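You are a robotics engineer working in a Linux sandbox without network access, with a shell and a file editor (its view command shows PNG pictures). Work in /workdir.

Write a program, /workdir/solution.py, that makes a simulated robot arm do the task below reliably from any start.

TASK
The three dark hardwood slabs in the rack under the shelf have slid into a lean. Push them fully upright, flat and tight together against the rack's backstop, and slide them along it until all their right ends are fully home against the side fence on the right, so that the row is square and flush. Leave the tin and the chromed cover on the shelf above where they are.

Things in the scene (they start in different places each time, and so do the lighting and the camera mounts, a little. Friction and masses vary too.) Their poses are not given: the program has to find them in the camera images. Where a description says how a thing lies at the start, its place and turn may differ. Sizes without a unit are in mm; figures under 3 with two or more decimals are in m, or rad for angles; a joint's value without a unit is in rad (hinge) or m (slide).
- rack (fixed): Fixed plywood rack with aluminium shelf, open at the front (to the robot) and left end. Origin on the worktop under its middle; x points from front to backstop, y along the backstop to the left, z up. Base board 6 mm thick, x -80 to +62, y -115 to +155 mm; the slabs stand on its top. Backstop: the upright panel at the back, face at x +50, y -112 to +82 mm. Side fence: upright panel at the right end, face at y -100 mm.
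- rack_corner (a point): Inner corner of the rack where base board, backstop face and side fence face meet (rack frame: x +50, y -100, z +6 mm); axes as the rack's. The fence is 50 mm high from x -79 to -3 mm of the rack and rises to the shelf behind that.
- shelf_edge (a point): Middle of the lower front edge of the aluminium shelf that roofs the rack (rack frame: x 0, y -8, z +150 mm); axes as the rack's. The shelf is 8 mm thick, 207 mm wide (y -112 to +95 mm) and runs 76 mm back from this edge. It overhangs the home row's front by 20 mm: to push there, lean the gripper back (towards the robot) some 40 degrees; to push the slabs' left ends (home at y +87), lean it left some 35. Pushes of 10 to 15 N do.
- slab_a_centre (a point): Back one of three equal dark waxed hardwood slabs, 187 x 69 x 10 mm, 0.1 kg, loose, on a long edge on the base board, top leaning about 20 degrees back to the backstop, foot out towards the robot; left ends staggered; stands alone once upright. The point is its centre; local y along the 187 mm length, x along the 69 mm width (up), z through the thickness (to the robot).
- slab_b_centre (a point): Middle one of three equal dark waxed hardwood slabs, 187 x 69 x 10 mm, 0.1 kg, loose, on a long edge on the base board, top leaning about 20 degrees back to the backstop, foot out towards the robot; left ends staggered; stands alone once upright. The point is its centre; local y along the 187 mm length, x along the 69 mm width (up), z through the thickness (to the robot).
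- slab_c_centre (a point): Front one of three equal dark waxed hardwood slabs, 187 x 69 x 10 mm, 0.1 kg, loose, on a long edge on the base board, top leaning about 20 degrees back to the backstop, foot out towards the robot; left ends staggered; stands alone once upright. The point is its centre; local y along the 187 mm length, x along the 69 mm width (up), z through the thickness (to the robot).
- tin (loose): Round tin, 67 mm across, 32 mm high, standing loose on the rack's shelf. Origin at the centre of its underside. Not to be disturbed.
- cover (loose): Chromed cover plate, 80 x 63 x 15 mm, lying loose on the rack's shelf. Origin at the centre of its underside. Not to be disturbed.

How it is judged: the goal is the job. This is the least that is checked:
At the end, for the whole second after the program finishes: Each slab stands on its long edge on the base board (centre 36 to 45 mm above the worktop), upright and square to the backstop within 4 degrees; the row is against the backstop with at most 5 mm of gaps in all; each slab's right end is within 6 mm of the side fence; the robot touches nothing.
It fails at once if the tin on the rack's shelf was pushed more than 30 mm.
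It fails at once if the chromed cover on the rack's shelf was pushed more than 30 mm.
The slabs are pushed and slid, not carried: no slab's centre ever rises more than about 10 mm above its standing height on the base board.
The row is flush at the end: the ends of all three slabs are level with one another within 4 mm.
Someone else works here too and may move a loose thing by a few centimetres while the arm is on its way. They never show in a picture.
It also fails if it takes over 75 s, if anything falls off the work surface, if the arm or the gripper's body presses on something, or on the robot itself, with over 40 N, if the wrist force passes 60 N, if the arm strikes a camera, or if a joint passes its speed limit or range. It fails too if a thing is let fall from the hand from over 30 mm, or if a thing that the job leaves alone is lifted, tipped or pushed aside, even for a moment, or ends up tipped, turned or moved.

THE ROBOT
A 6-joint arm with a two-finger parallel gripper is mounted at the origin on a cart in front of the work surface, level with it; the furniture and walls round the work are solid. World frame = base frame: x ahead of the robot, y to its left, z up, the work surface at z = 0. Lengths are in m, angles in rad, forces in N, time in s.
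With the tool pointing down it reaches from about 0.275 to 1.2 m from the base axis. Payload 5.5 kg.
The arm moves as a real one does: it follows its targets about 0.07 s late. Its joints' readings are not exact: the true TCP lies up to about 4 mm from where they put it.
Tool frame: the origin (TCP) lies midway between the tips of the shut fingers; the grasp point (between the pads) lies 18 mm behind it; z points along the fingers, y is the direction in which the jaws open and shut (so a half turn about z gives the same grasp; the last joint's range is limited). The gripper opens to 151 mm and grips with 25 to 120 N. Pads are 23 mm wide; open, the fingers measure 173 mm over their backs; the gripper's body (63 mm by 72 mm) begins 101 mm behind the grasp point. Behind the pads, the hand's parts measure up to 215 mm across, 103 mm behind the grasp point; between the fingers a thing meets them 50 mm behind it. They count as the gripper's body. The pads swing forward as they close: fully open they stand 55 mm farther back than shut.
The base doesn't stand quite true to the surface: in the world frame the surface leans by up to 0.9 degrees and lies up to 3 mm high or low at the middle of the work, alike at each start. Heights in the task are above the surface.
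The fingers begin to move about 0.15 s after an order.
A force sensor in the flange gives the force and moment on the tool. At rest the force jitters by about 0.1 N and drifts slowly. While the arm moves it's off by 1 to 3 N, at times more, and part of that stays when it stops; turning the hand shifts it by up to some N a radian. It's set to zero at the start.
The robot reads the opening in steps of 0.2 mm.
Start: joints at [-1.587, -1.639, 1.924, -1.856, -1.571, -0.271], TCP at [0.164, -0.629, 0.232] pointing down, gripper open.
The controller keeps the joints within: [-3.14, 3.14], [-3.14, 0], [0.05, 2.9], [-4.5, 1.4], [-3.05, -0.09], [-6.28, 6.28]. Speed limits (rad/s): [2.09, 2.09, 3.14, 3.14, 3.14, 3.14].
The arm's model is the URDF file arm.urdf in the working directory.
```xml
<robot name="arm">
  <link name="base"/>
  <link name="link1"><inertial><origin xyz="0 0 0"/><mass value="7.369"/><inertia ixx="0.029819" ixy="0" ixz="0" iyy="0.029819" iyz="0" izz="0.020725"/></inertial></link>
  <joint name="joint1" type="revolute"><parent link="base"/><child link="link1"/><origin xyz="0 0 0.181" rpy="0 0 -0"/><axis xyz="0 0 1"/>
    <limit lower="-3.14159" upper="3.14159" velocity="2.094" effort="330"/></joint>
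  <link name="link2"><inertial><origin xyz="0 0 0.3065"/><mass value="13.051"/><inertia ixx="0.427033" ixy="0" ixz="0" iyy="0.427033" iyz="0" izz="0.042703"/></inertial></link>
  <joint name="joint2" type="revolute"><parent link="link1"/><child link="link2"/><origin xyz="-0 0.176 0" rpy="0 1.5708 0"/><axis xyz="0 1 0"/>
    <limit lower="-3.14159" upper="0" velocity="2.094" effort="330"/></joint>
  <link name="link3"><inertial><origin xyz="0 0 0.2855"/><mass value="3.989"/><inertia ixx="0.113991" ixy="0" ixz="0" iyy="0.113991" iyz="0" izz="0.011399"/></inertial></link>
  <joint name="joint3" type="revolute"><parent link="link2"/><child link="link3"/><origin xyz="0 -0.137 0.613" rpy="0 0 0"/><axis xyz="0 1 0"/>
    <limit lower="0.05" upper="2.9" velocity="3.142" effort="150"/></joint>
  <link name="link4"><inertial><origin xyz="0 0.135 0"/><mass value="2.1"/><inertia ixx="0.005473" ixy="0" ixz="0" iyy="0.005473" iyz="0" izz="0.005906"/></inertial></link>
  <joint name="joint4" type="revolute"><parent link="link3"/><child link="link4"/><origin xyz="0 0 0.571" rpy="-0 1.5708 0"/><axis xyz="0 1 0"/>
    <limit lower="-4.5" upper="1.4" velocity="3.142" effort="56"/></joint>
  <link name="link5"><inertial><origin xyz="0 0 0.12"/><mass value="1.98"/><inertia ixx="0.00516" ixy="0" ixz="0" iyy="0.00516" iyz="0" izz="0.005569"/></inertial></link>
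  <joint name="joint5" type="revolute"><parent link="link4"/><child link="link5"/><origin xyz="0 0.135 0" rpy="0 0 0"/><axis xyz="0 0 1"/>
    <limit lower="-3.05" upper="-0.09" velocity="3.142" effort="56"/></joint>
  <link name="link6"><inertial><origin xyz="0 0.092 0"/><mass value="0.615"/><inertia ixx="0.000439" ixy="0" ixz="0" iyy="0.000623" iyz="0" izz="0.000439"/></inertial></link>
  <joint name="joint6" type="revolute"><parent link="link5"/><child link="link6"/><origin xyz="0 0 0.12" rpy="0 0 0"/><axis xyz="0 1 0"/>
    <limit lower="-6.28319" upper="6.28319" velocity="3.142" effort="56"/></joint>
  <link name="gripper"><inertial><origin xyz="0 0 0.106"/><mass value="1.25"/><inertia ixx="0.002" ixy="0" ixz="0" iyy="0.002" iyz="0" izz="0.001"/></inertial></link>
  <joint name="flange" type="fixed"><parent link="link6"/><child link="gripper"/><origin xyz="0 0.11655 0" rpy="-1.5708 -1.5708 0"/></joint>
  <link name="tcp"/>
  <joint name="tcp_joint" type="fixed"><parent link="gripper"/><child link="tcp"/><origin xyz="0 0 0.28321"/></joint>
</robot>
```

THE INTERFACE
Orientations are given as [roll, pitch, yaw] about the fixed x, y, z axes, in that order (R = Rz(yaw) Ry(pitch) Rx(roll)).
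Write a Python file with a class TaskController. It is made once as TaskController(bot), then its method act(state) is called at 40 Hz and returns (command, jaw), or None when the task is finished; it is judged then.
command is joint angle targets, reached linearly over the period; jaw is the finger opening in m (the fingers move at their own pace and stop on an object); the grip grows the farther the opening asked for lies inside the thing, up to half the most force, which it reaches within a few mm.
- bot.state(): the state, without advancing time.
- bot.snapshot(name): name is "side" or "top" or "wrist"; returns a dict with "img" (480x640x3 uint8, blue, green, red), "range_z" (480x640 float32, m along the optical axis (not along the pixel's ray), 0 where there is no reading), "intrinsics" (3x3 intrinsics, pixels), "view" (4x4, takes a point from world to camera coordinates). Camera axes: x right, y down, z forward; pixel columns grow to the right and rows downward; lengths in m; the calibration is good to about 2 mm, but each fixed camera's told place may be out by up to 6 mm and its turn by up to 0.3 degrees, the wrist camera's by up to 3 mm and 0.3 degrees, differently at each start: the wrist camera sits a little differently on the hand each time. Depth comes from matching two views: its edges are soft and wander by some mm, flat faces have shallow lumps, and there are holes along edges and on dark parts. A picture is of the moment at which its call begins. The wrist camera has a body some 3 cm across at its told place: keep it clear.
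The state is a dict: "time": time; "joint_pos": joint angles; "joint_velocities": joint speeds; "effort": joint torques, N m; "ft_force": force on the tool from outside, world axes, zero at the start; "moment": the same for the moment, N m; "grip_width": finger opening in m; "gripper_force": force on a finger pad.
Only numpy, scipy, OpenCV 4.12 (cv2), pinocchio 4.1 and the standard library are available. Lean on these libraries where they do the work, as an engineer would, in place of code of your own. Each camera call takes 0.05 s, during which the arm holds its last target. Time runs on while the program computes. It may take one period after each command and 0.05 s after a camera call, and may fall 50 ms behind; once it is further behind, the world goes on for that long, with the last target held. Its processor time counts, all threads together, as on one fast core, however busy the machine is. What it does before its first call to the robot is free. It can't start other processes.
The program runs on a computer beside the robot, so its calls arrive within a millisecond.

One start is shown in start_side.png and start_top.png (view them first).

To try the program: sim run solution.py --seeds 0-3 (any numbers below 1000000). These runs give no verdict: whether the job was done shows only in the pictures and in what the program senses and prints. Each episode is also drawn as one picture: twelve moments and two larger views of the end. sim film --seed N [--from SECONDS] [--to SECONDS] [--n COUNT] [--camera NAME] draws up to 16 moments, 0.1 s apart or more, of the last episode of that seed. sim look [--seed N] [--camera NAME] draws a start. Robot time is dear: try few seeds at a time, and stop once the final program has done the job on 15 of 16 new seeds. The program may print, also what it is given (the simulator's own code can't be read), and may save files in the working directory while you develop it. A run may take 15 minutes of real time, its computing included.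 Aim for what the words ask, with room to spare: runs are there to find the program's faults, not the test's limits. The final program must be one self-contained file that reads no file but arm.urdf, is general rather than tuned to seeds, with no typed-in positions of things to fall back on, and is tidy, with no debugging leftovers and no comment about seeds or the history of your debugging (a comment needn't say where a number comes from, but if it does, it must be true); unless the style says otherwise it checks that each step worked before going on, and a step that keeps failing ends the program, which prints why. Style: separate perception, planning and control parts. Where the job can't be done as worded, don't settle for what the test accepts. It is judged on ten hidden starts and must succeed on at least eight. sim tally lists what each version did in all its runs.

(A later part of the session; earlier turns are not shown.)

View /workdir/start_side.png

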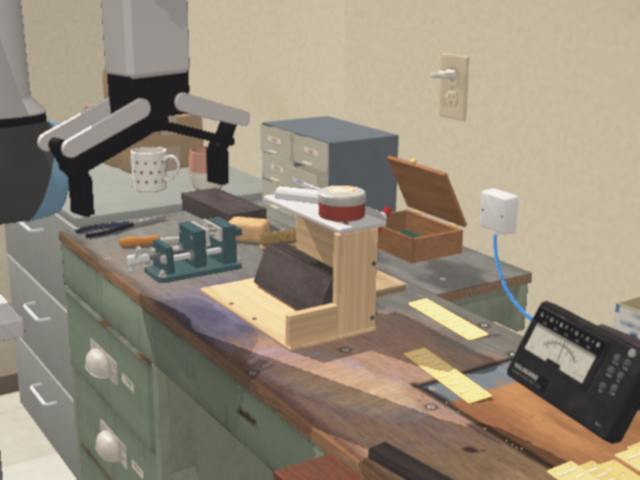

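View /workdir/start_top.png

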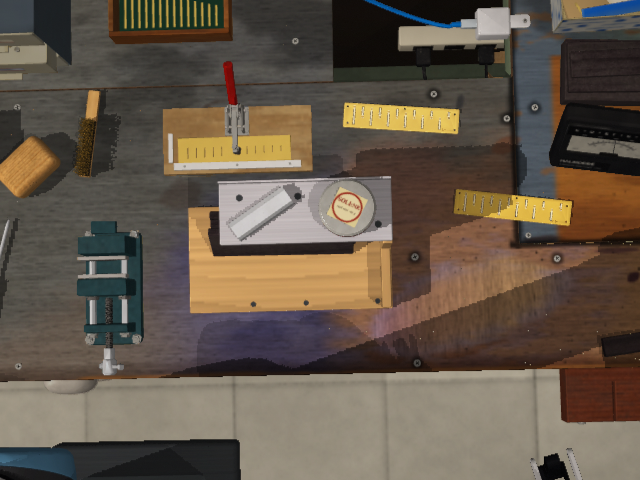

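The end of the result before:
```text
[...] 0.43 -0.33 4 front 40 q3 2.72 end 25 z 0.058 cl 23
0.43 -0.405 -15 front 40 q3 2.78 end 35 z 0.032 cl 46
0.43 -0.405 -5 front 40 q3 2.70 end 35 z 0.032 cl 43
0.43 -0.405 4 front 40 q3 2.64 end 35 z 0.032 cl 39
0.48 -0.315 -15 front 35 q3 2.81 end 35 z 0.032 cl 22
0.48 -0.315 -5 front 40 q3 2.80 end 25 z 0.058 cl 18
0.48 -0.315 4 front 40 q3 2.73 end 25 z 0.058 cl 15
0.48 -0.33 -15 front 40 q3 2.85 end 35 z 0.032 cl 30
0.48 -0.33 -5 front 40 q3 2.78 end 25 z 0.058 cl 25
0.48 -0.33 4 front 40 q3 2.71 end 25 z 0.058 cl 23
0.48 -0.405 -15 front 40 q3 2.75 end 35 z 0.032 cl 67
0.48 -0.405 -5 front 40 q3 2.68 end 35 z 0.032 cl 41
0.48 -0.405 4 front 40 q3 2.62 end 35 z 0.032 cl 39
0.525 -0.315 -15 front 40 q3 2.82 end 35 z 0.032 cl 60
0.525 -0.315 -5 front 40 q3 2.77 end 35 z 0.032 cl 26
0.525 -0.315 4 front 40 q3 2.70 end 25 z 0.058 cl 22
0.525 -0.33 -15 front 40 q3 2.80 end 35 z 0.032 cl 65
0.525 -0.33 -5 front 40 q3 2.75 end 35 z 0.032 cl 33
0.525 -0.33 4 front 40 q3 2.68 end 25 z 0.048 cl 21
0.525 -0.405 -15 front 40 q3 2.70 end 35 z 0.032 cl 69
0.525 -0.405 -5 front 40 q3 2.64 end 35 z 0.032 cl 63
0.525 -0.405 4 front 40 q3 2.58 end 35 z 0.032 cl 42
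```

```bash
cd /workdir; cat solution.py dev/wrap_tail.py > dev/forced.py; cat >> dev/forced.py <<'E'
END_PUSH_STYLES=END_PUSH_STYLES[-1:]
_pe=plan_end_push;_n=[0]
def plan_end_push(rack,row,scene):
    _n[0]+=1
    if _n[0]==1: row.end_y-=.025
    return _pe(rack,row,scene)
E
sim run dev/forced.py --seeds 6-7
```

```text
seed 6: ran (48.28 s, 0.05 s of it while the program computed)
  peaks (forces smoothed over 0.04 s; joint_speed as a share of its limit): {'wrist_N': 16.23, 'joint_speed': 0.71}
  printed:
    3.9 s: lean 22.5 deg, skew -0.2 deg, gap 30.0 mm, 44.8 mm from home
    front push: held 13 N, +0.9 mm from the expected stop
    17.6 s: lean 0.8 deg, skew -0.0 deg, gap 1.2 mm, 45.5 mm from home
    end push: something has moved into the way
    22.5 s: lean 0.6 deg, skew -0.3 deg, gap 1.3 mm, 45.8 mm from home
    end push: held 13 N, +0.7 mm from the expected stop
    35.8 s: lean 0.6 deg, skew 0.4 deg, gap 2.1 mm, -0.3 mm from home
    front push: held 13 N, +0.7 mm from the expected stop
    46.9 s: lean 0.7 deg, skew -0.1 deg, gap 1.2 mm, 0.4 mm from home
    done: the row is upright, tight and home
    dev/r_469_351.pkl yaw -4.0 q3max 2.75
seed 7: ran (47.79 s, 0.07 s of it while the program computed)
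  peaks (forces smoothed over 0.04 s; joint_speed as a share of its limit): {'wrist_N': 16.66, 'joint_speed': 0.7}
  printed:
    3.9 s: lean 22.5 deg, skew 0.1 deg, gap 29.5 mm, 41.9 mm from home
    front push: held 13 N, +0.2 mm from the expected stop
    17.6 s: lean -0.8 deg, skew -0.1 deg, gap 0.6 mm, 42.0 mm from home
    end push: something has moved into the way
    22.4 s: lean -0.5 deg, skew -0.2 deg, gap 0.8 mm, 42.3 mm from home
    end push: held 13 N, +0.6 mm from the expected stop
    35.2 s: lean -0.4 deg, skew 0.7 deg, gap 2.4 mm, 0.4 mm from home
    front push: held 13 N, -0.0 mm from the expected stop
    46.4 s: lean -0.6 deg, skew 0.2 deg, gap 0.8 mm, 0.0 mm from home
    done: the row is upright, tight and home
    dev/r_467_327.pkl yaw -6.5 q3max 2.81
seed 6 drawn, picture: /workdir/pics/film_16_6.png
seed 7 drawn, picture: /workdir/pics/film_16_7.png
2 run
```

```bash
cd /workdir; sed -n '205,500p' solution.py; awk 'length>100' solution.py; sim run solution.py --seeds 100-107
```

```text

# Boxes round the shut hand in the tool frame (low corner, high corner).
HAND_BOXES = np.array([
    [(-0.0125, -0.019, -0.060), (0.0125, 0.019, 0.000)],    # fingers
    [(-0.022, -0.035, -0.150), (0.022, 0.035, -0.055)],     # linkage
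    [(-0.036, -0.036, -0.290), (0.036, 0.036, -0.119)],     # body
    [(0.070, -0.030, -0.245), (0.115, 0.020, -0.200)],      # camera
])

# End pushes in order of preference: lean in degrees, TCP height, standoff from the slabs.
# The later ones need less room at the left of the rack.
END_PUSH_STYLES = ((35, 0.032, 0.018), (30, 0.032, 0.016), (30, 0.044, 0.014),
                   (25, 0.048, 0.012), (25, 0.058, 0.009))


@dataclass
class Push:
    name: str
    hover: np.ndarray       # world pose above the start
    start: np.ndarray       # world pose at which the stroke begins
    direction: np.ndarray   # world unit vector
    travel: float           # expected distance to the hard stop
    jaw: float


class Arm:
    """Kinematics, and joint paths for straight moves of the TCP."""

    def __init__(self):
        self.model = pin.buildModelFromUrdf("arm.urdf")
        self.data = self.model.createData()
        self.tcp = self.model.getFrameId("tcp")

    def pose(self, joints):
        pin.framesForwardKinematics(self.model, self.data, joints)
        return self.data.oMf[self.tcp].homogeneous.copy()

    def solve(self, pose, joints, margin=0.01):
        """Joint angles for the pose, on the same branch as the given ones."""
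        for _ in range(60):
            error = pin.log6(np.linalg.inv(self.pose(joints)) @ pose).vector
            if np.linalg.norm(error) < 1e-6:
                if (np.all(joints > self.model.lowerPositionLimit + margin)
                        and np.all(joints < self.model.upperPositionLimit - margin)):
                    return joints
                break
            jacobian = pin.computeFrameJacobian(self.model, self.data, joints, self.tcp)
            step = np.linalg.solve(jacobian.T @ jacobian + 1e-6 * np.eye(6), jacobian.T @ error)
            joints = joints + step * min(1.0, 0.3 / np.abs(step).max())
        raise StepFailed("a pose is out of the arm's reach")

    def reaches(self, pose, joints):
        try:
            self.solve(pose, joints, JOINT_MARGIN)
        except StepFailed:
            return False
        return True

    def straight_path(self, joints, goal, speed, turn_rate=0.9):
        """Minimum-jerk joint targets, one per period, at the given mean speeds at most."""
        start = self.pose(joints)
        turns = Rotation.from_matrix([start[:3, :3], goal[:3, :3]])
        shift = goal[:3, 3] - start[:3, 3]
        duration = max(0.5, np.linalg.norm(shift) / speed,
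                       (turns[0].inv() * turns[1]).magnitude() / turn_rate)
        for _ in range(3):
            t = np.linspace(0, 1, int(duration / PERIOD) + 2)
            progress = np.clip(10 * t**3 - 15 * t**4 + 6 * t**5, 0, 1)
            path, pose = [joints], np.eye(4)
            for share, turn in zip(progress[1:], Slerp([0, 1], turns)(progress[1:]).as_matrix()):
                pose[:3, :3], pose[:3, 3] = turn, start[:3, 3] + share * shift
                path.append(self.solve(pose, path[-1]))
            load = (np.abs(np.diff(path, axis=0)) / PERIOD / self.model.velocityLimit).max()
            if load < 0.75:
                return path[1:]
            duration *= load / 0.7
        raise StepFailed("a move would pass a joint's speed limit")


def shifted(pose, offset):
    moved = pose.copy()
    moved[:3, 3] += offset
    return moved


def hand_pose(tip, heading, lean):
    """TCP pose with the fingers leaning from the vertical so as to point towards the heading.

    The jaws open level, and the camera is underneath, where it sees in below the shelf.
    """
    pose = np.eye(4)
    pose[:3, :3] = Rotation.from_euler("ZY", [heading, np.pi - lean]).as_matrix()
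    pose[:3, 3] = tip
    return pose


def survey_pose(rack):
    """Pose at the front left from which the camera sees rack, front face and left ends."""
    return rack @ hand_pose((-0.075, 0.100, 0.135), np.radians(-45), np.radians(25))


def make_push(name, rack, start, heading, lean, travel, jaw):
    return Push(name, hover=rack @ hand_pose((*start[:2], HOVER_Z), heading, lean),
                start=rack @ hand_pose(start, heading, lean),
                direction=rack[:3, :3] @ (np.cos(heading), np.sin(heading), 0),
                travel=travel, jaw=jaw)


def plan_front_push(rack, row, arm, joints):
    """Push low on the middle of the front slab, so that the feet slide in under the tops."""
    y = min(row.end_y - SLAB_LENGTH / 2, 0.030)
    for lean in np.radians([40, 35, 30]):
        lead = PAD_HALF_WIDTH * np.cos(lean)   # the tips' upper edge touches first
        x = HOME_FRONT_X - row.gap - 0.015 - lead
        push = make_push(FRONT_PUSH, rack, (x, y, 0.024), 0.0, lean,
                         travel=HOME_FRONT_X - lead - x, jaw=0.0)
        if arm.reaches(push.start, joints) and arm.reaches(push.hover, joints):
            return push
    raise StepFailed("the arm cannot reach the front of the row")


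def hand_clearance(pose, points):
    """Distance from the shut hand to the points, disregarding a few strays."""
    local = transform(np.linalg.inv(pose), points)[:, None]
    outside = np.maximum(np.maximum(HAND_BOXES[:, 0] - local, local - HAND_BOXES[:, 1]), 0)
    distances = np.sort(np.linalg.norm(outside, axis=2).min(axis=1))
    return distances[5] if len(distances) > 5 else np.inf


def plan_end_push(rack, row, scene):
    """Push on the left ends with the two tips side by side, so that they span all three slabs."""
    x = BACKSTOP_X - ROW_THICKNESS / 2
    clutter = scene[inside(scene, (x - 0.07, x + 0.07), (BASE_LEFT_Y + 0.010, 0.45), (0.025, 0.3))]
    options = []
    for degrees, z, standoff in END_PUSH_STYLES:
        lean = np.radians(degrees)
        lead = PAD_HALF_WIDTH * np.cos(lean)
        y = row.end_y + standoff + lead
        push = make_push(END_PUSH, rack, (x, y, z), -np.pi / 2, lean,
                         travel=y - lead - HOME_END_Y, jaw=0.004)
        options.append((hand_clearance(np.linalg.inv(rack) @ push.start, clutter), push))
    clearance, push = max(options, key=lambda option: min(option[0], 2 * MIN_CLEARANCE))
    if clearance < MIN_CLEARANCE:
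        raise StepFailed("there is no room for the hand at the left of the row")
    return push


def next_step(row, just_slid):
    """The push that the row still needs, or None when the job is done.

    Sliding loosens the row a little, so a front push follows even if the row looks tight.
    """
    if row.end_y > HOME_END_Y + MAX_END_ERROR:
        return END_PUSH if row.gap < MAX_GAP_TO_SLIDE else FRONT_PUSH
    if just_slid or row.gap > MAX_GAP or max(abs(row.lean), abs(row.skew)) > MAX_ANGLE:
        return FRONT_PUSH
    return None


# --------------------------------------------------------------------- control

PUSH_FORCE = 13.0
ABORT_FORCE = 28.0
BUMP_FORCE = 9.0
OVERTRAVEL = 0.010
MAX_TRIES = 3
LAST_PUSH_TIME = 58.0


class TaskController:
    """Runs the job as a generator that yields one (joint targets, jaw) command per period."""

    def __init__(self, bot):
        self.bot = bot
        self.arm = Arm()
        self.state = None
        self.target = None
        self.jaw = JAW_OPEN
        self.rack = None
        self.commands = self.run()

    def act(self, state):
        self.state = state
        return next(self.commands, None)

    def run(self):
        self.target = np.array(self.state["joint_pos"], float)
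        try:
            yield from self.square_up_row()
            print("done: the row is upright, tight and home")
        except StepFailed as reason:
            print(f"giving up: {reason}")

    def square_up_row(self):
        self.rack, scene = yield from self.look("top", find_rack)
        yield from self.move(shifted(survey_pose(self.rack), (0, 0, 0.08)), speed=0.25)
        steps = []
        while True:
            row = yield from self.survey()
            print(f"{self.state['time']:.1f} s: {row}")
            time_left = self.state["time"] < LAST_PUSH_TIME
            step = next_step(row, just_slid=time_left and steps[-1:] == [END_PUSH])
            if step is None:
                return
            if steps[-MAX_TRIES:] == [step] * MAX_TRIES:
                raise StepFailed(f"the {step} has not worked in {MAX_TRIES} tries ({row})")
            if not time_left:
                raise StepFailed(f"no time is left for another {step} ({row})")
            steps.append(step)
            if step == FRONT_PUSH:
                yield from self.make(plan_front_push(self.rack, row, self.arm, self.target))
            else:
                yield from self.make(plan_end_push(self.rack, row, scene))

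    def look(self, camera, interpret):
        """Interpret a picture, taking new ones if that fails."""
        for _ in range(MAX_TRIES - 1):
            try:
                return interpret(self.bot.snapshot(camera))
            except StepFailed:
                yield from self.hold(0.2)
        return interpret(self.bot.snapshot(camera))

    def survey(self):
        """Measure rack and row from the survey pose, with the fingers open and out of view."""
        def interpret(shot):
            cloud = centre_on_fingers(surface_cloud(shot), self.arm.pose(self.target))
            rack = fit_rack(cloud, self.rack)
            return rack, measure_row(cloud.seen_from(rack))

        yield from self.move(survey_pose(self.rack))
        yield from self.set_jaw(JAW_OPEN)
        yield from self.hold(0.25)
        self.rack, row = yield from self.look("wrist", interpret)
        return row

    def make(self, push):
        """Come down beside the row, push it and withdraw; the next survey judges the result."""
        yield from self.set_jaw(push.jaw)
        yield from self.move(push.hover)
        yield from self.hold(0.2)
        cloud = surface_cloud(self.bot.snapshot("wrist")).seen_from(self.rack)
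        if not is_free_below(cloud, (np.linalg.inv(self.rack) @ push.start)[:3, 3]):
            print(f"{push.name}: something has moved into the way")
            return
        if (yield from self.descend(push.start)):
            outcome = yield from self.stroke(push)
            yield from self.move(shifted(self.arm.pose(self.target), -0.015 * push.direction), 0.02)
        else:
            outcome = "met something on the way down"
        print(f"{push.name}: {outcome}")
        yield from self.move(push.hover, speed=0.10)

    def descend(self, goal):
        """Move to the goal, stopping on contact. Returns whether it got there."""
        zero = yield from self.resting_force()
        for self.target in self.arm.straight_path(self.target, goal, speed=0.05):
            yield self.target, self.jaw
            if np.linalg.norm(self.state["ft_force"] - zero) > BUMP_FORCE:
                return False
        return True

    def stroke(self, push):
        """Advance until the row resists with the push force. Returns a note on how it ended."""
        yield from self.hold(0.15)
        zero = yield from self.resting_force()
        advance, speed, pressed = 0.0, 0.0, 0.0
        deadline = self.state["time"] + 3.0 + push.travel / 0.010
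        while advance < push.travel + OVERTRAVEL and self.state["time"] < deadline:
            force = self.state["ft_force"] - zero
            resistance = -force @ push.direction
            if np.linalg.norm(force) > ABORT_FORCE:
                return f"broken off at {np.linalg.norm(force):.0f} N"
            pressed = pressed + PERIOD if resistance > 0.85 * PUSH_FORCE else 0.0
            if pressed > 0.4:
                return (f"held {resistance:.0f} N, "
                        f"{1e3 * (advance - push.travel):+.1f} mm from the expected stop")
            cruise = np.interp(push.travel - advance, (0.004, 0.009), (0.006, 0.014))
            wanted = cruise * np.clip(1 - resistance / PUSH_FORCE, -0.5, 1.0)
            speed = min(wanted, speed + 0.1 * PERIOD)
            advance += speed * PERIOD
            self.target = self.arm.solve(shifted(push.start, advance * push.direction), self.target)
            yield self.target, self.jaw
        return "met no firm stop"

    def move(self, goal, speed=0.15):
        for self.target in self.arm.straight_path(self.target, goal, speed):
            yield self.target, self.jaw

    def hold(self, duration):
        for _ in range(round(duration / PERIOD)):
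            yield self.target, self.jaw

    def set_jaw(self, opening):
        self.jaw = opening
        deadline = self.state["time"] + 4.0
seed 100: ran (44.16 s, 0.11 s of it while the program computed)
  peaks (forces smoothed over 0.04 s; joint_speed as a share of its limit): {'wrist_N': 15.19, 'joint_speed': 0.7}
  printed:
    3.9 s: lean 22.0 deg, skew -0.2 deg, gap 28.9 mm, 33.2 mm from home
    front push: held 13 N, +1.1 mm from the expected stop
    17.6 s: lean 0.6 deg, skew -0.2 deg, gap 1.4 mm, 33.5 mm from home
    end push: held 13 N, +1.9 mm from the expected stop
    31.8 s: lean 0.5 deg, skew 0.7 deg, gap 3.0 mm, -0.9 mm from home
    front push: held 13 N, +0.9 mm from the expected stop
    42.8 s: lean 1.2 deg, skew -0.4 deg, gap 1.7 mm, -0.6 mm from home
    done: the row is upright, tight and home
seed 101: ran (43.58 s)
  peaks (forces smoothed over 0.04 s; joint_speed as a share of its limit): {'wrist_N': 17.16, 'joint_speed': 0.69}
  printed:
    3.8 s: lean 22.6 deg, skew -0.0 deg, gap 28.9 mm, 33.4 mm from home
    front push: held 12 N, +0.9 mm from the expected stop
    17.4 s: lean -0.0 deg, skew -0.7 deg, gap 1.3 mm, 34.2 mm from home
    end push: held 13 N, +0.6 mm from the expected stop
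    31.2 s: lean 0.1 deg, skew 0.5 deg, gap 1.7 mm, 0.4 mm from home
    front push: held 13 N, +0.6 mm from the expected stop
    42.2 s: lean -0.7 deg, skew -0.5 deg, gap 0.8 mm, 0.3 mm from home
    done: the row is upright, tight and home
seed 102: ran (43.81 s, 0.06 s of it while the program computed)
  peaks (forces smoothed over 0.04 s; joint_speed as a share of its limit): {'wrist_N': 15.61, 'joint_speed': 0.7}
  printed:
    3.9 s: lean 22.1 deg, skew 0.4 deg, gap 29.1 mm, 33.1 mm from home
    front push: held 13 N, +0.8 mm from the expected stop
    17.4 s: lean 0.4 deg, skew 0.0 deg, gap 0.6 mm, 33.0 mm from home
    end push: held 13 N, +2.0 mm from the expected stop
    31.3 s: lean -0.3 deg, skew 1.1 deg, gap 3.5 mm, -1.2 mm from home
    front push: held 13 N, +0.8 mm from the expected stop
    42.5 s: lean 1.0 deg, skew 0.0 deg, gap 1.3 mm, -1.0 mm from home
    done: the row is upright, tight and home
seed 103: ran (43.6 s)
  peaks (forces smoothed over 0.04 s; joint_speed as a share of its limit): {'wrist_N': 14.72, 'joint_speed': 0.72}
  printed:
    3.7 s: lean 22.7 deg, skew -0.0 deg, gap 29.9 mm, 45.0 mm from home
    front push: held 13 N, -1.1 mm from the expected stop
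    16.9 s: lean 0.0 deg, skew -0.2 deg, gap 0.9 mm, 44.3 mm from home
    end push: held 13 N, -0.8 mm from the expected stop
    31.7 s: lean 0.1 deg, skew 0.9 deg, gap 4.0 mm, -0.4 mm from home
    front push: held 13 N, -1.3 mm from the expected stop
    42.2 s: lean 0.0 deg, skew -0.0 deg, gap 0.7 mm, -0.1 mm from home
    done: the row is upright, tight and home
seed 104: ran (43.15 s)
  peaks (forces smoothed over 0.04 s; joint_speed as a share of its limit): {'wrist_N': 16.11, 'joint_speed': 0.71}
  printed:
    4.0 s: lean 21.9 deg, skew 0.3 deg, gap 28.3 mm, 40.8 mm from home
    front push: held 13 N, +0.9 mm from the expected stop
    17.3 s: lean 0.2 deg, skew 0.1 deg, gap -0.2 mm, 41.1 mm from home
    end push: held 12 N, +1.7 mm from the expected stop
    30.9 s: lean -0.2 deg, skew 0.7 deg, gap 1.8 mm, -0.3 mm from home
    front push: held 13 N, +0.5 mm from the expected stop
    41.8 s: lean -0.4 deg, skew -0.4 deg, gap 0.5 mm, 0.3 mm from home
    done: the row is upright, tight and home
seed 105: ran (43.83 s)
  peaks (forces smoothed over 0.04 s; joint_speed as a share of its limit): {'wrist_N': 15.74, 'joint_speed': 0.74}
  printed:
    3.8 s: lean 23.1 deg, skew -0.4 deg, gap 30.3 mm, 26.8 mm from home
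    front push: held 13 N, +2.4 mm from the expected stop
    17.6 s: lean -0.4 deg, skew -0.1 deg, gap 0.7 mm, 26.8 mm from home
    end push: held 13 N, +2.5 mm from the expected stop
    31.4 s: lean 0.1 deg, skew 0.8 deg, gap 2.2 mm, -1.1 mm from home
    front push: held 13 N, +2.4 mm from the expected stop
    42.5 s: lean -0.2 deg, skew -0.1 deg, gap 0.5 mm, -1.1 mm from home
    done: the row is upright, tight and home
seed 106: ran (43.05 s, 0.05 s of it while the program computed)
  peaks (forces smoothed over 0.04 s; joint_speed as a share of its limit): {'wrist_N': 16.61, 'joint_speed': 0.69}
  printed:
    3.8 s: lean 22.3 deg, skew 0.1 deg, gap 28.7 mm, 23.2 mm from home
    front push: held 13 N, +2.4 mm from the expected stop
    17.6 s: lean -0.4 deg, skew -0.3 deg, gap 0.8 mm, 23.4 mm from home
    end push: held 13 N, +1.9 mm from the expected stop
    30.6 s: lean -0.4 deg, skew 0.4 deg, gap 2.1 mm, -1.0 mm from home
    front push: held 13 N, +2.3 mm from the expected stop
    41.7 s: lean -0.3 deg, skew -0.3 deg, gap 0.7 mm, -0.7 mm from home
    done: the row is upright, tight and home
seed 107: ran (42.83 s, 0.05 s of it while the program computed)
  peaks (forces smoothed over 0.04 s; joint_speed as a share of its limit): {'wrist_N': 16.2, 'joint_speed': 0.7}
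  printed:
    3.9 s: lean 22.5 deg, skew -0.0 deg, gap 29.0 mm, 28.5 mm from home
    front push: held 13 N, +1.3 mm from the expected stop
    17.2 s: lean 0.7 deg, skew 0.0 deg, gap 1.0 mm, 28.1 mm from home
    end push: held 13 N, +0.6 mm from the expected stop
    30.5 s: lean -0.0 deg, skew 0.7 deg, gap 2.1 mm, 0.1 mm from home
    front push: held 13 N, +1.2 mm from the expected stop
    41.5 s: lean 0.2 deg, skew 0.4 deg, gap 0.9 mm, -0.7 mm from home
    done: the row is upright, tight and home
seed 100 drawn, picture: /workdir/pics/film_24_100.png
seed 101 drawn, picture: /workdir/pics/film_24_101.png
seed 102 drawn, picture: /workdir/pics/film_24_102.png
seed 103 drawn, picture: /workdir/pics/film_24_103.png
seed 104 drawn, picture: /workdir/pics/film_24_104.png
seed 105 drawn, picture: /workdir/pics/film_24_105.png
seed 106 drawn, picture: /workdir/pics/film_24_106.png
seed 107 drawn, picture: /workdir/pics/film_24_107.png
8 run
```

```bash
cd /workdir; sim run solution.py --seeds 108-115 | grep -v "push: held 1[23] N" ; sim tally; python3 - <<'E'
import cv2,glob,numpy as np
t=[]
for s in range(100,116):
    F=cv2.imread(sorted(glob.glob(f'pics/film_*_{s}.png'))[-1])
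    w=((F[675+160:675+380,180:480]/255.)**.6*255).astype('u1');tp=F[675+130:675+350,600+140:600+460]
    im=np.hstack([w,tp]);cv2.putText(im,str(s),(5,20),0,.7,(0,0,255),2);t.append(im)
t+=[t[0]*0]*2
cv2.imwrite('dev/o.png',np.vstack([np.hstack(t[i:i+3]) for i in range(0,18,3)]))
E
```

View /workdir/dev/o.png

```text
seed 108: ran (43.45 s, 0.05 s of it while the program computed)
  peaks (forces smoothed over 0.04 s; joint_speed as a share of its limit): {'wrist_N': 16.27, 'joint_speed': 0.71}
  printed:
    3.9 s: lean 22.5 deg, skew -0.1 deg, gap 29.2 mm, 34.2 mm from home
    17.3 s: lean 0.4 deg, skew -0.1 deg, gap 0.7 mm, 34.2 mm from home
    31.1 s: lean 0.1 deg, skew 0.4 deg, gap 2.3 mm, -1.1 mm from home
    42.1 s: lean 0.5 deg, skew -0.4 deg, gap 1.4 mm, -1.1 mm from home
    done: the row is upright, tight and home
seed 109: ran (45.48 s)
  peaks (forces smoothed over 0.04 s; joint_speed as a share of its limit): {'wrist_N': 16.08, 'joint_speed': 0.7}
  printed:
    3.9 s: lean 21.6 deg, skew -0.2 deg, gap 28.4 mm, 43.9 mm from home
    17.6 s: lean -0.5 deg, skew -0.3 deg, gap 0.8 mm, 45.0 mm from home
    32.8 s: lean -0.9 deg, skew 0.3 deg, gap 1.2 mm, -1.3 mm from home
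    44.1 s: lean 0.1 deg, skew -0.3 deg, gap 0.6 mm, -0.9 mm from home
    done: the row is upright, tight and home
seed 110: ran (45.11 s, 0.06 s of it while the program computed)
  peaks (forces smoothed over 0.04 s; joint_speed as a share of its limit): {'wrist_N': 15.38, 'joint_speed': 0.69}
  printed:
    3.9 s: lean 22.3 deg, skew 0.0 deg, gap 29.0 mm, 41.3 mm from home
    17.6 s: lean -0.7 deg, skew 0.0 deg, gap 0.5 mm, 41.2 mm from home
    32.6 s: lean -0.3 deg, skew 1.1 deg, gap 3.5 mm, -1.3 mm from home
    43.8 s: lean -0.5 deg, skew -0.1 deg, gap 0.7 mm, -1.0 mm from home
    done: the row is upright, tight and home
seed 111: ran (43.73 s)
  peaks (forces smoothed over 0.04 s; joint_speed as a share of its limit): {'wrist_N': 15.35, 'joint_speed': 0.74}
  printed:
    3.7 s: lean 22.6 deg, skew -0.0 deg, gap 29.4 mm, 39.9 mm from home
    17.1 s: lean 0.5 deg, skew -0.1 deg, gap 1.0 mm, 39.9 mm from home
    31.4 s: lean 0.4 deg, skew 1.2 deg, gap 4.2 mm, -0.4 mm from home
    42.4 s: lean 0.7 deg, skew -0.3 deg, gap 1.0 mm, -0.1 mm from home
    done: the row is upright, tight and home
seed 112: ran (44.9 s, 0.05 s of it while the program computed)
  peaks (forces smoothed over 0.04 s; joint_speed as a share of its limit): {'wrist_N': 16.46, 'joint_speed': 0.7}
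  printed:
    4.0 s: lean 22.2 deg, skew 0.0 deg, gap 28.8 mm, 40.0 mm from home
    17.7 s: lean 0.2 deg, skew -0.1 deg, gap 0.5 mm, 40.4 mm from home
    32.1 s: lean -0.0 deg, skew 1.0 deg, gap 3.1 mm, -0.1 mm from home
    43.5 s: lean -0.1 deg, skew -0.3 deg, gap 0.6 mm, -0.2 mm from home
    done: the row is upright, tight and home
seed 113: ran (45.8 s)
  peaks (forces smoothed over 0.04 s; joint_speed as a share of its limit): {'wrist_N': 15.44, 'joint_speed': 0.74}
  printed:
    3.8 s: lean 22.3 deg, skew -0.1 deg, gap 28.7 mm, 45.8 mm from home
    17.6 s: lean -0.2 deg, skew 0.2 deg, gap 0.2 mm, 44.6 mm from home
    33.3 s: lean -0.2 deg, skew 0.9 deg, gap 2.7 mm, 0.4 mm from home
    44.5 s: lean -0.8 deg, skew -0.2 deg, gap 0.5 mm, 0.9 mm from home
    done: the row is upright, tight and home
seed 114: ran (43.3 s)
  peaks (forces smoothed over 0.04 s; joint_speed as a share of its limit): {'wrist_N': 15.46, 'joint_speed': 0.73}
  printed:
    3.8 s: lean 22.4 deg, skew -0.1 deg, gap 28.7 mm, 36.7 mm from home
    17.1 s: lean -0.1 deg, skew 0.4 deg, gap 0.3 mm, 35.6 mm from home
    31.2 s: lean -0.4 deg, skew 0.8 deg, gap 2.4 mm, 0.5 mm from home
    42.0 s: lean -0.1 deg, skew -0.0 deg, gap 0.0 mm, 0.2 mm from home
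    done: the row is upright, tight and home
seed 115: ran (42.75 s)
  peaks (forces smoothed over 0.04 s; joint_speed as a share of its limit): {'wrist_N': 15.1, 'joint_speed': 0.71}
  printed:
    3.7 s: lean 21.8 deg, skew -0.0 deg, gap 28.6 mm, 30.6 mm from home
    17.6 s: lean -0.1 deg, skew -0.2 deg, gap 0.6 mm, 30.7 mm from home
    30.4 s: lean -0.0 deg, skew 0.5 deg, gap 1.9 mm, -1.2 mm from home
    41.4 s: lean -0.3 deg, skew 0.3 deg, gap 1.3 mm, -1.1 mm from home
    done: the row is upright, tight and home
seed 108 drawn, picture: /workdir/pics/film_32_108.png
seed 109 drawn, picture: /workdir/pics/film_32_109.png
seed 110 drawn, picture: /workdir/pics/film_32_110.png
seed 111 drawn, picture: /workdir/pics/film_32_111.png
seed 112 drawn, picture: /workdir/pics/film_32_112.png
seed 113 drawn, picture: /workdir/pics/film_32_113.png
seed 114 drawn, picture: /workdir/pics/film_32_114.png
seed 115 drawn, picture: /workdir/pics/film_32_115.png
8 run
version 1, dev/grab.py: 4 runs, on seeds 0-3; peak wrist force 0 N, highest fall 0 mm, largest shift of a thing to be left alone 0 mm
version 2, dev/look.py: 2 runs, on seeds 0-1; peak wrist force 2 N, highest fall 0 mm, largest shift of a thing to be left alone 0 mm
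version 3, dev/logged.py: 2 runs, on seeds 0-1; peak wrist force 18 N, highest fall 0 mm, largest shift of a thing to be left alone 0 mm
version 4, dev/logged.py: 6 runs, on seeds 2-7; peak wrist force 17 N, highest fall 0 mm, largest shift of a thing to be left alone 0 mm
version 5, dev/forced.py: 2 runs, on seeds 6-7; peak wrist force 17 N, highest fall 0 mm, largest shift of a thing to be left alone 0 mm
version 6, solution.py as it stands: 16 runs, on seeds 100-115; peak wrist force 17 N, highest fall 0 mm, largest shift of a thing to be left alone 0 mm
```

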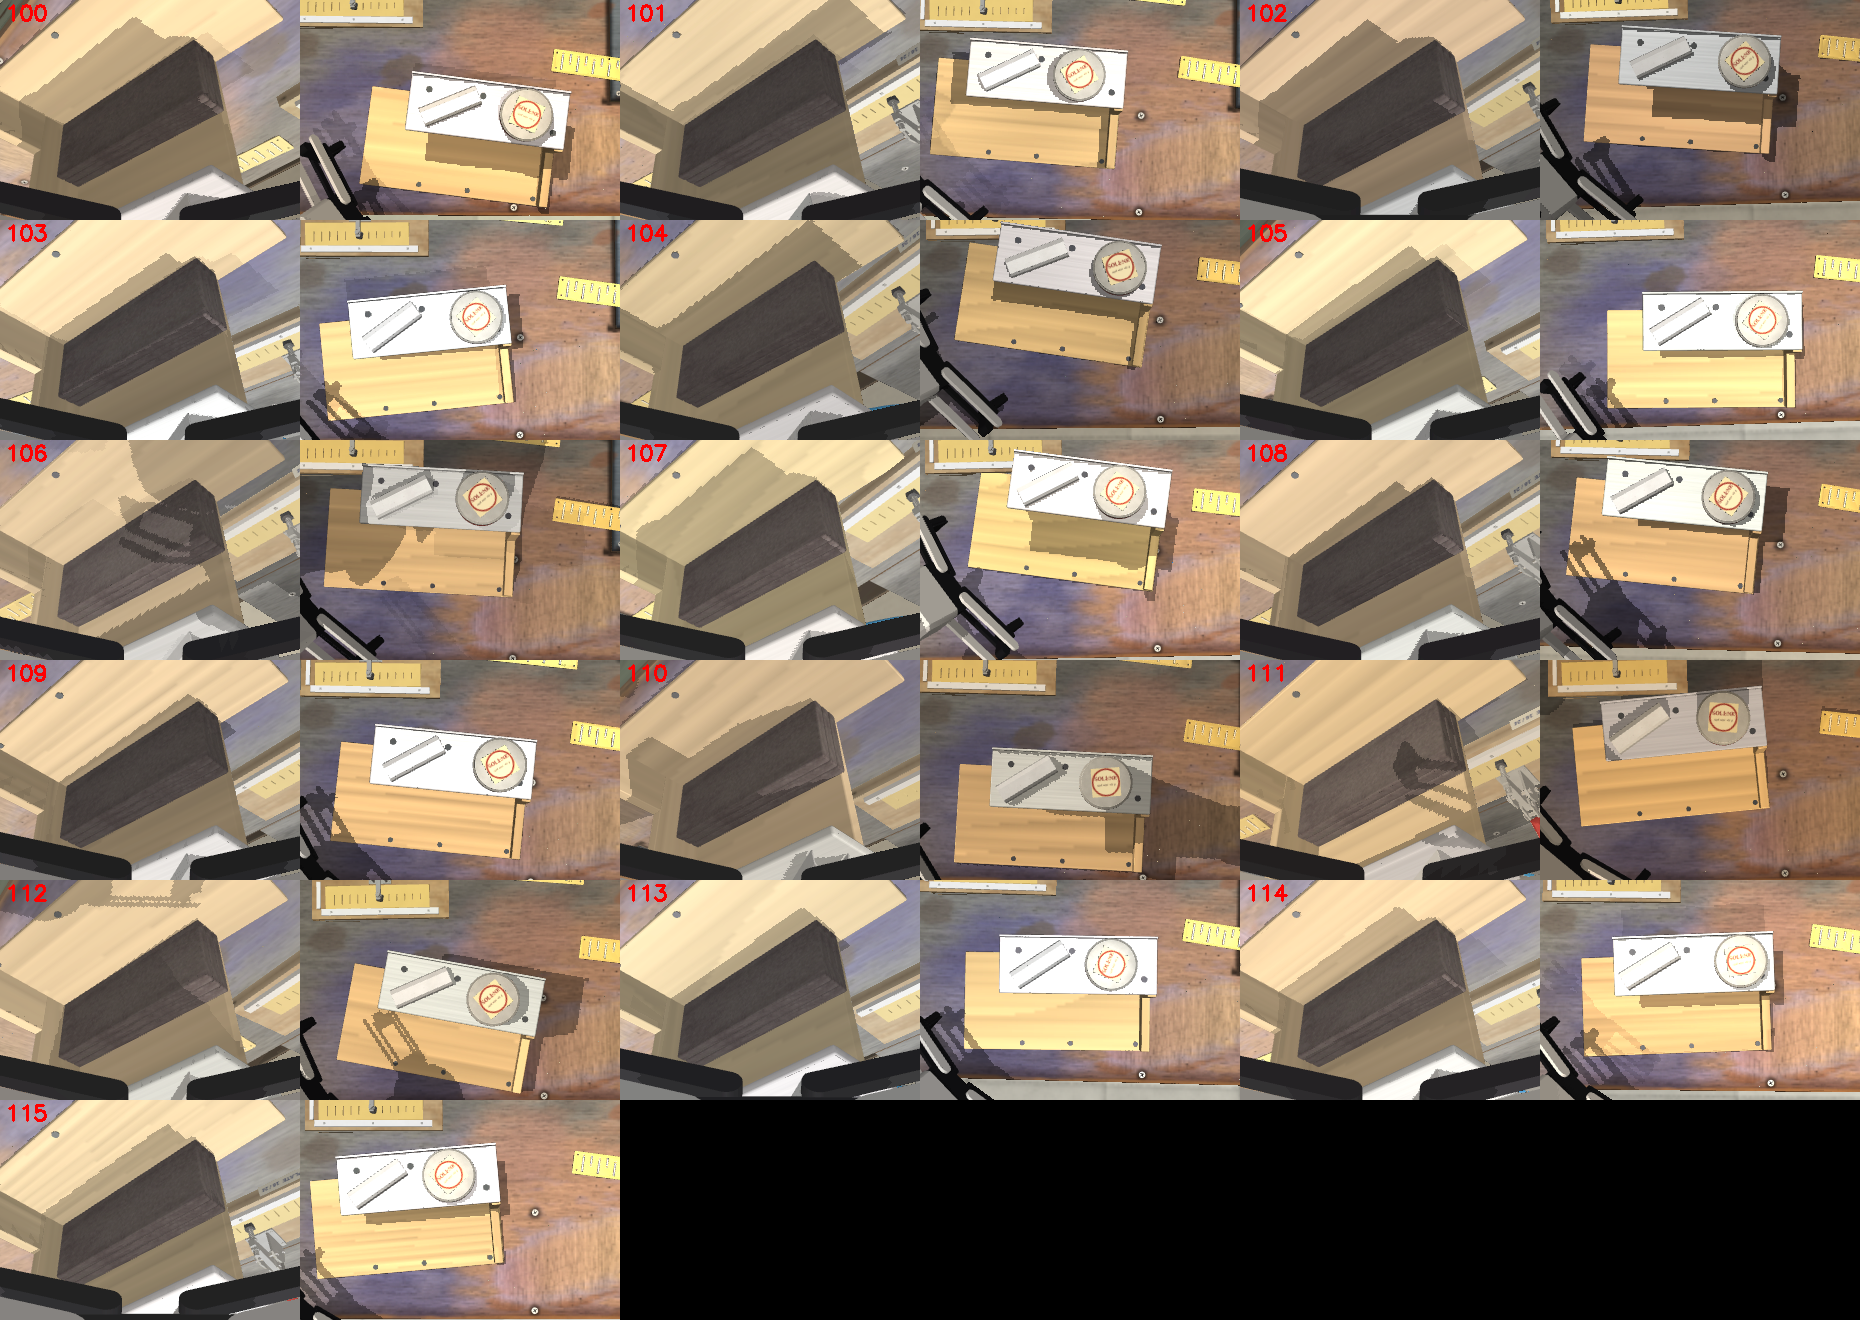

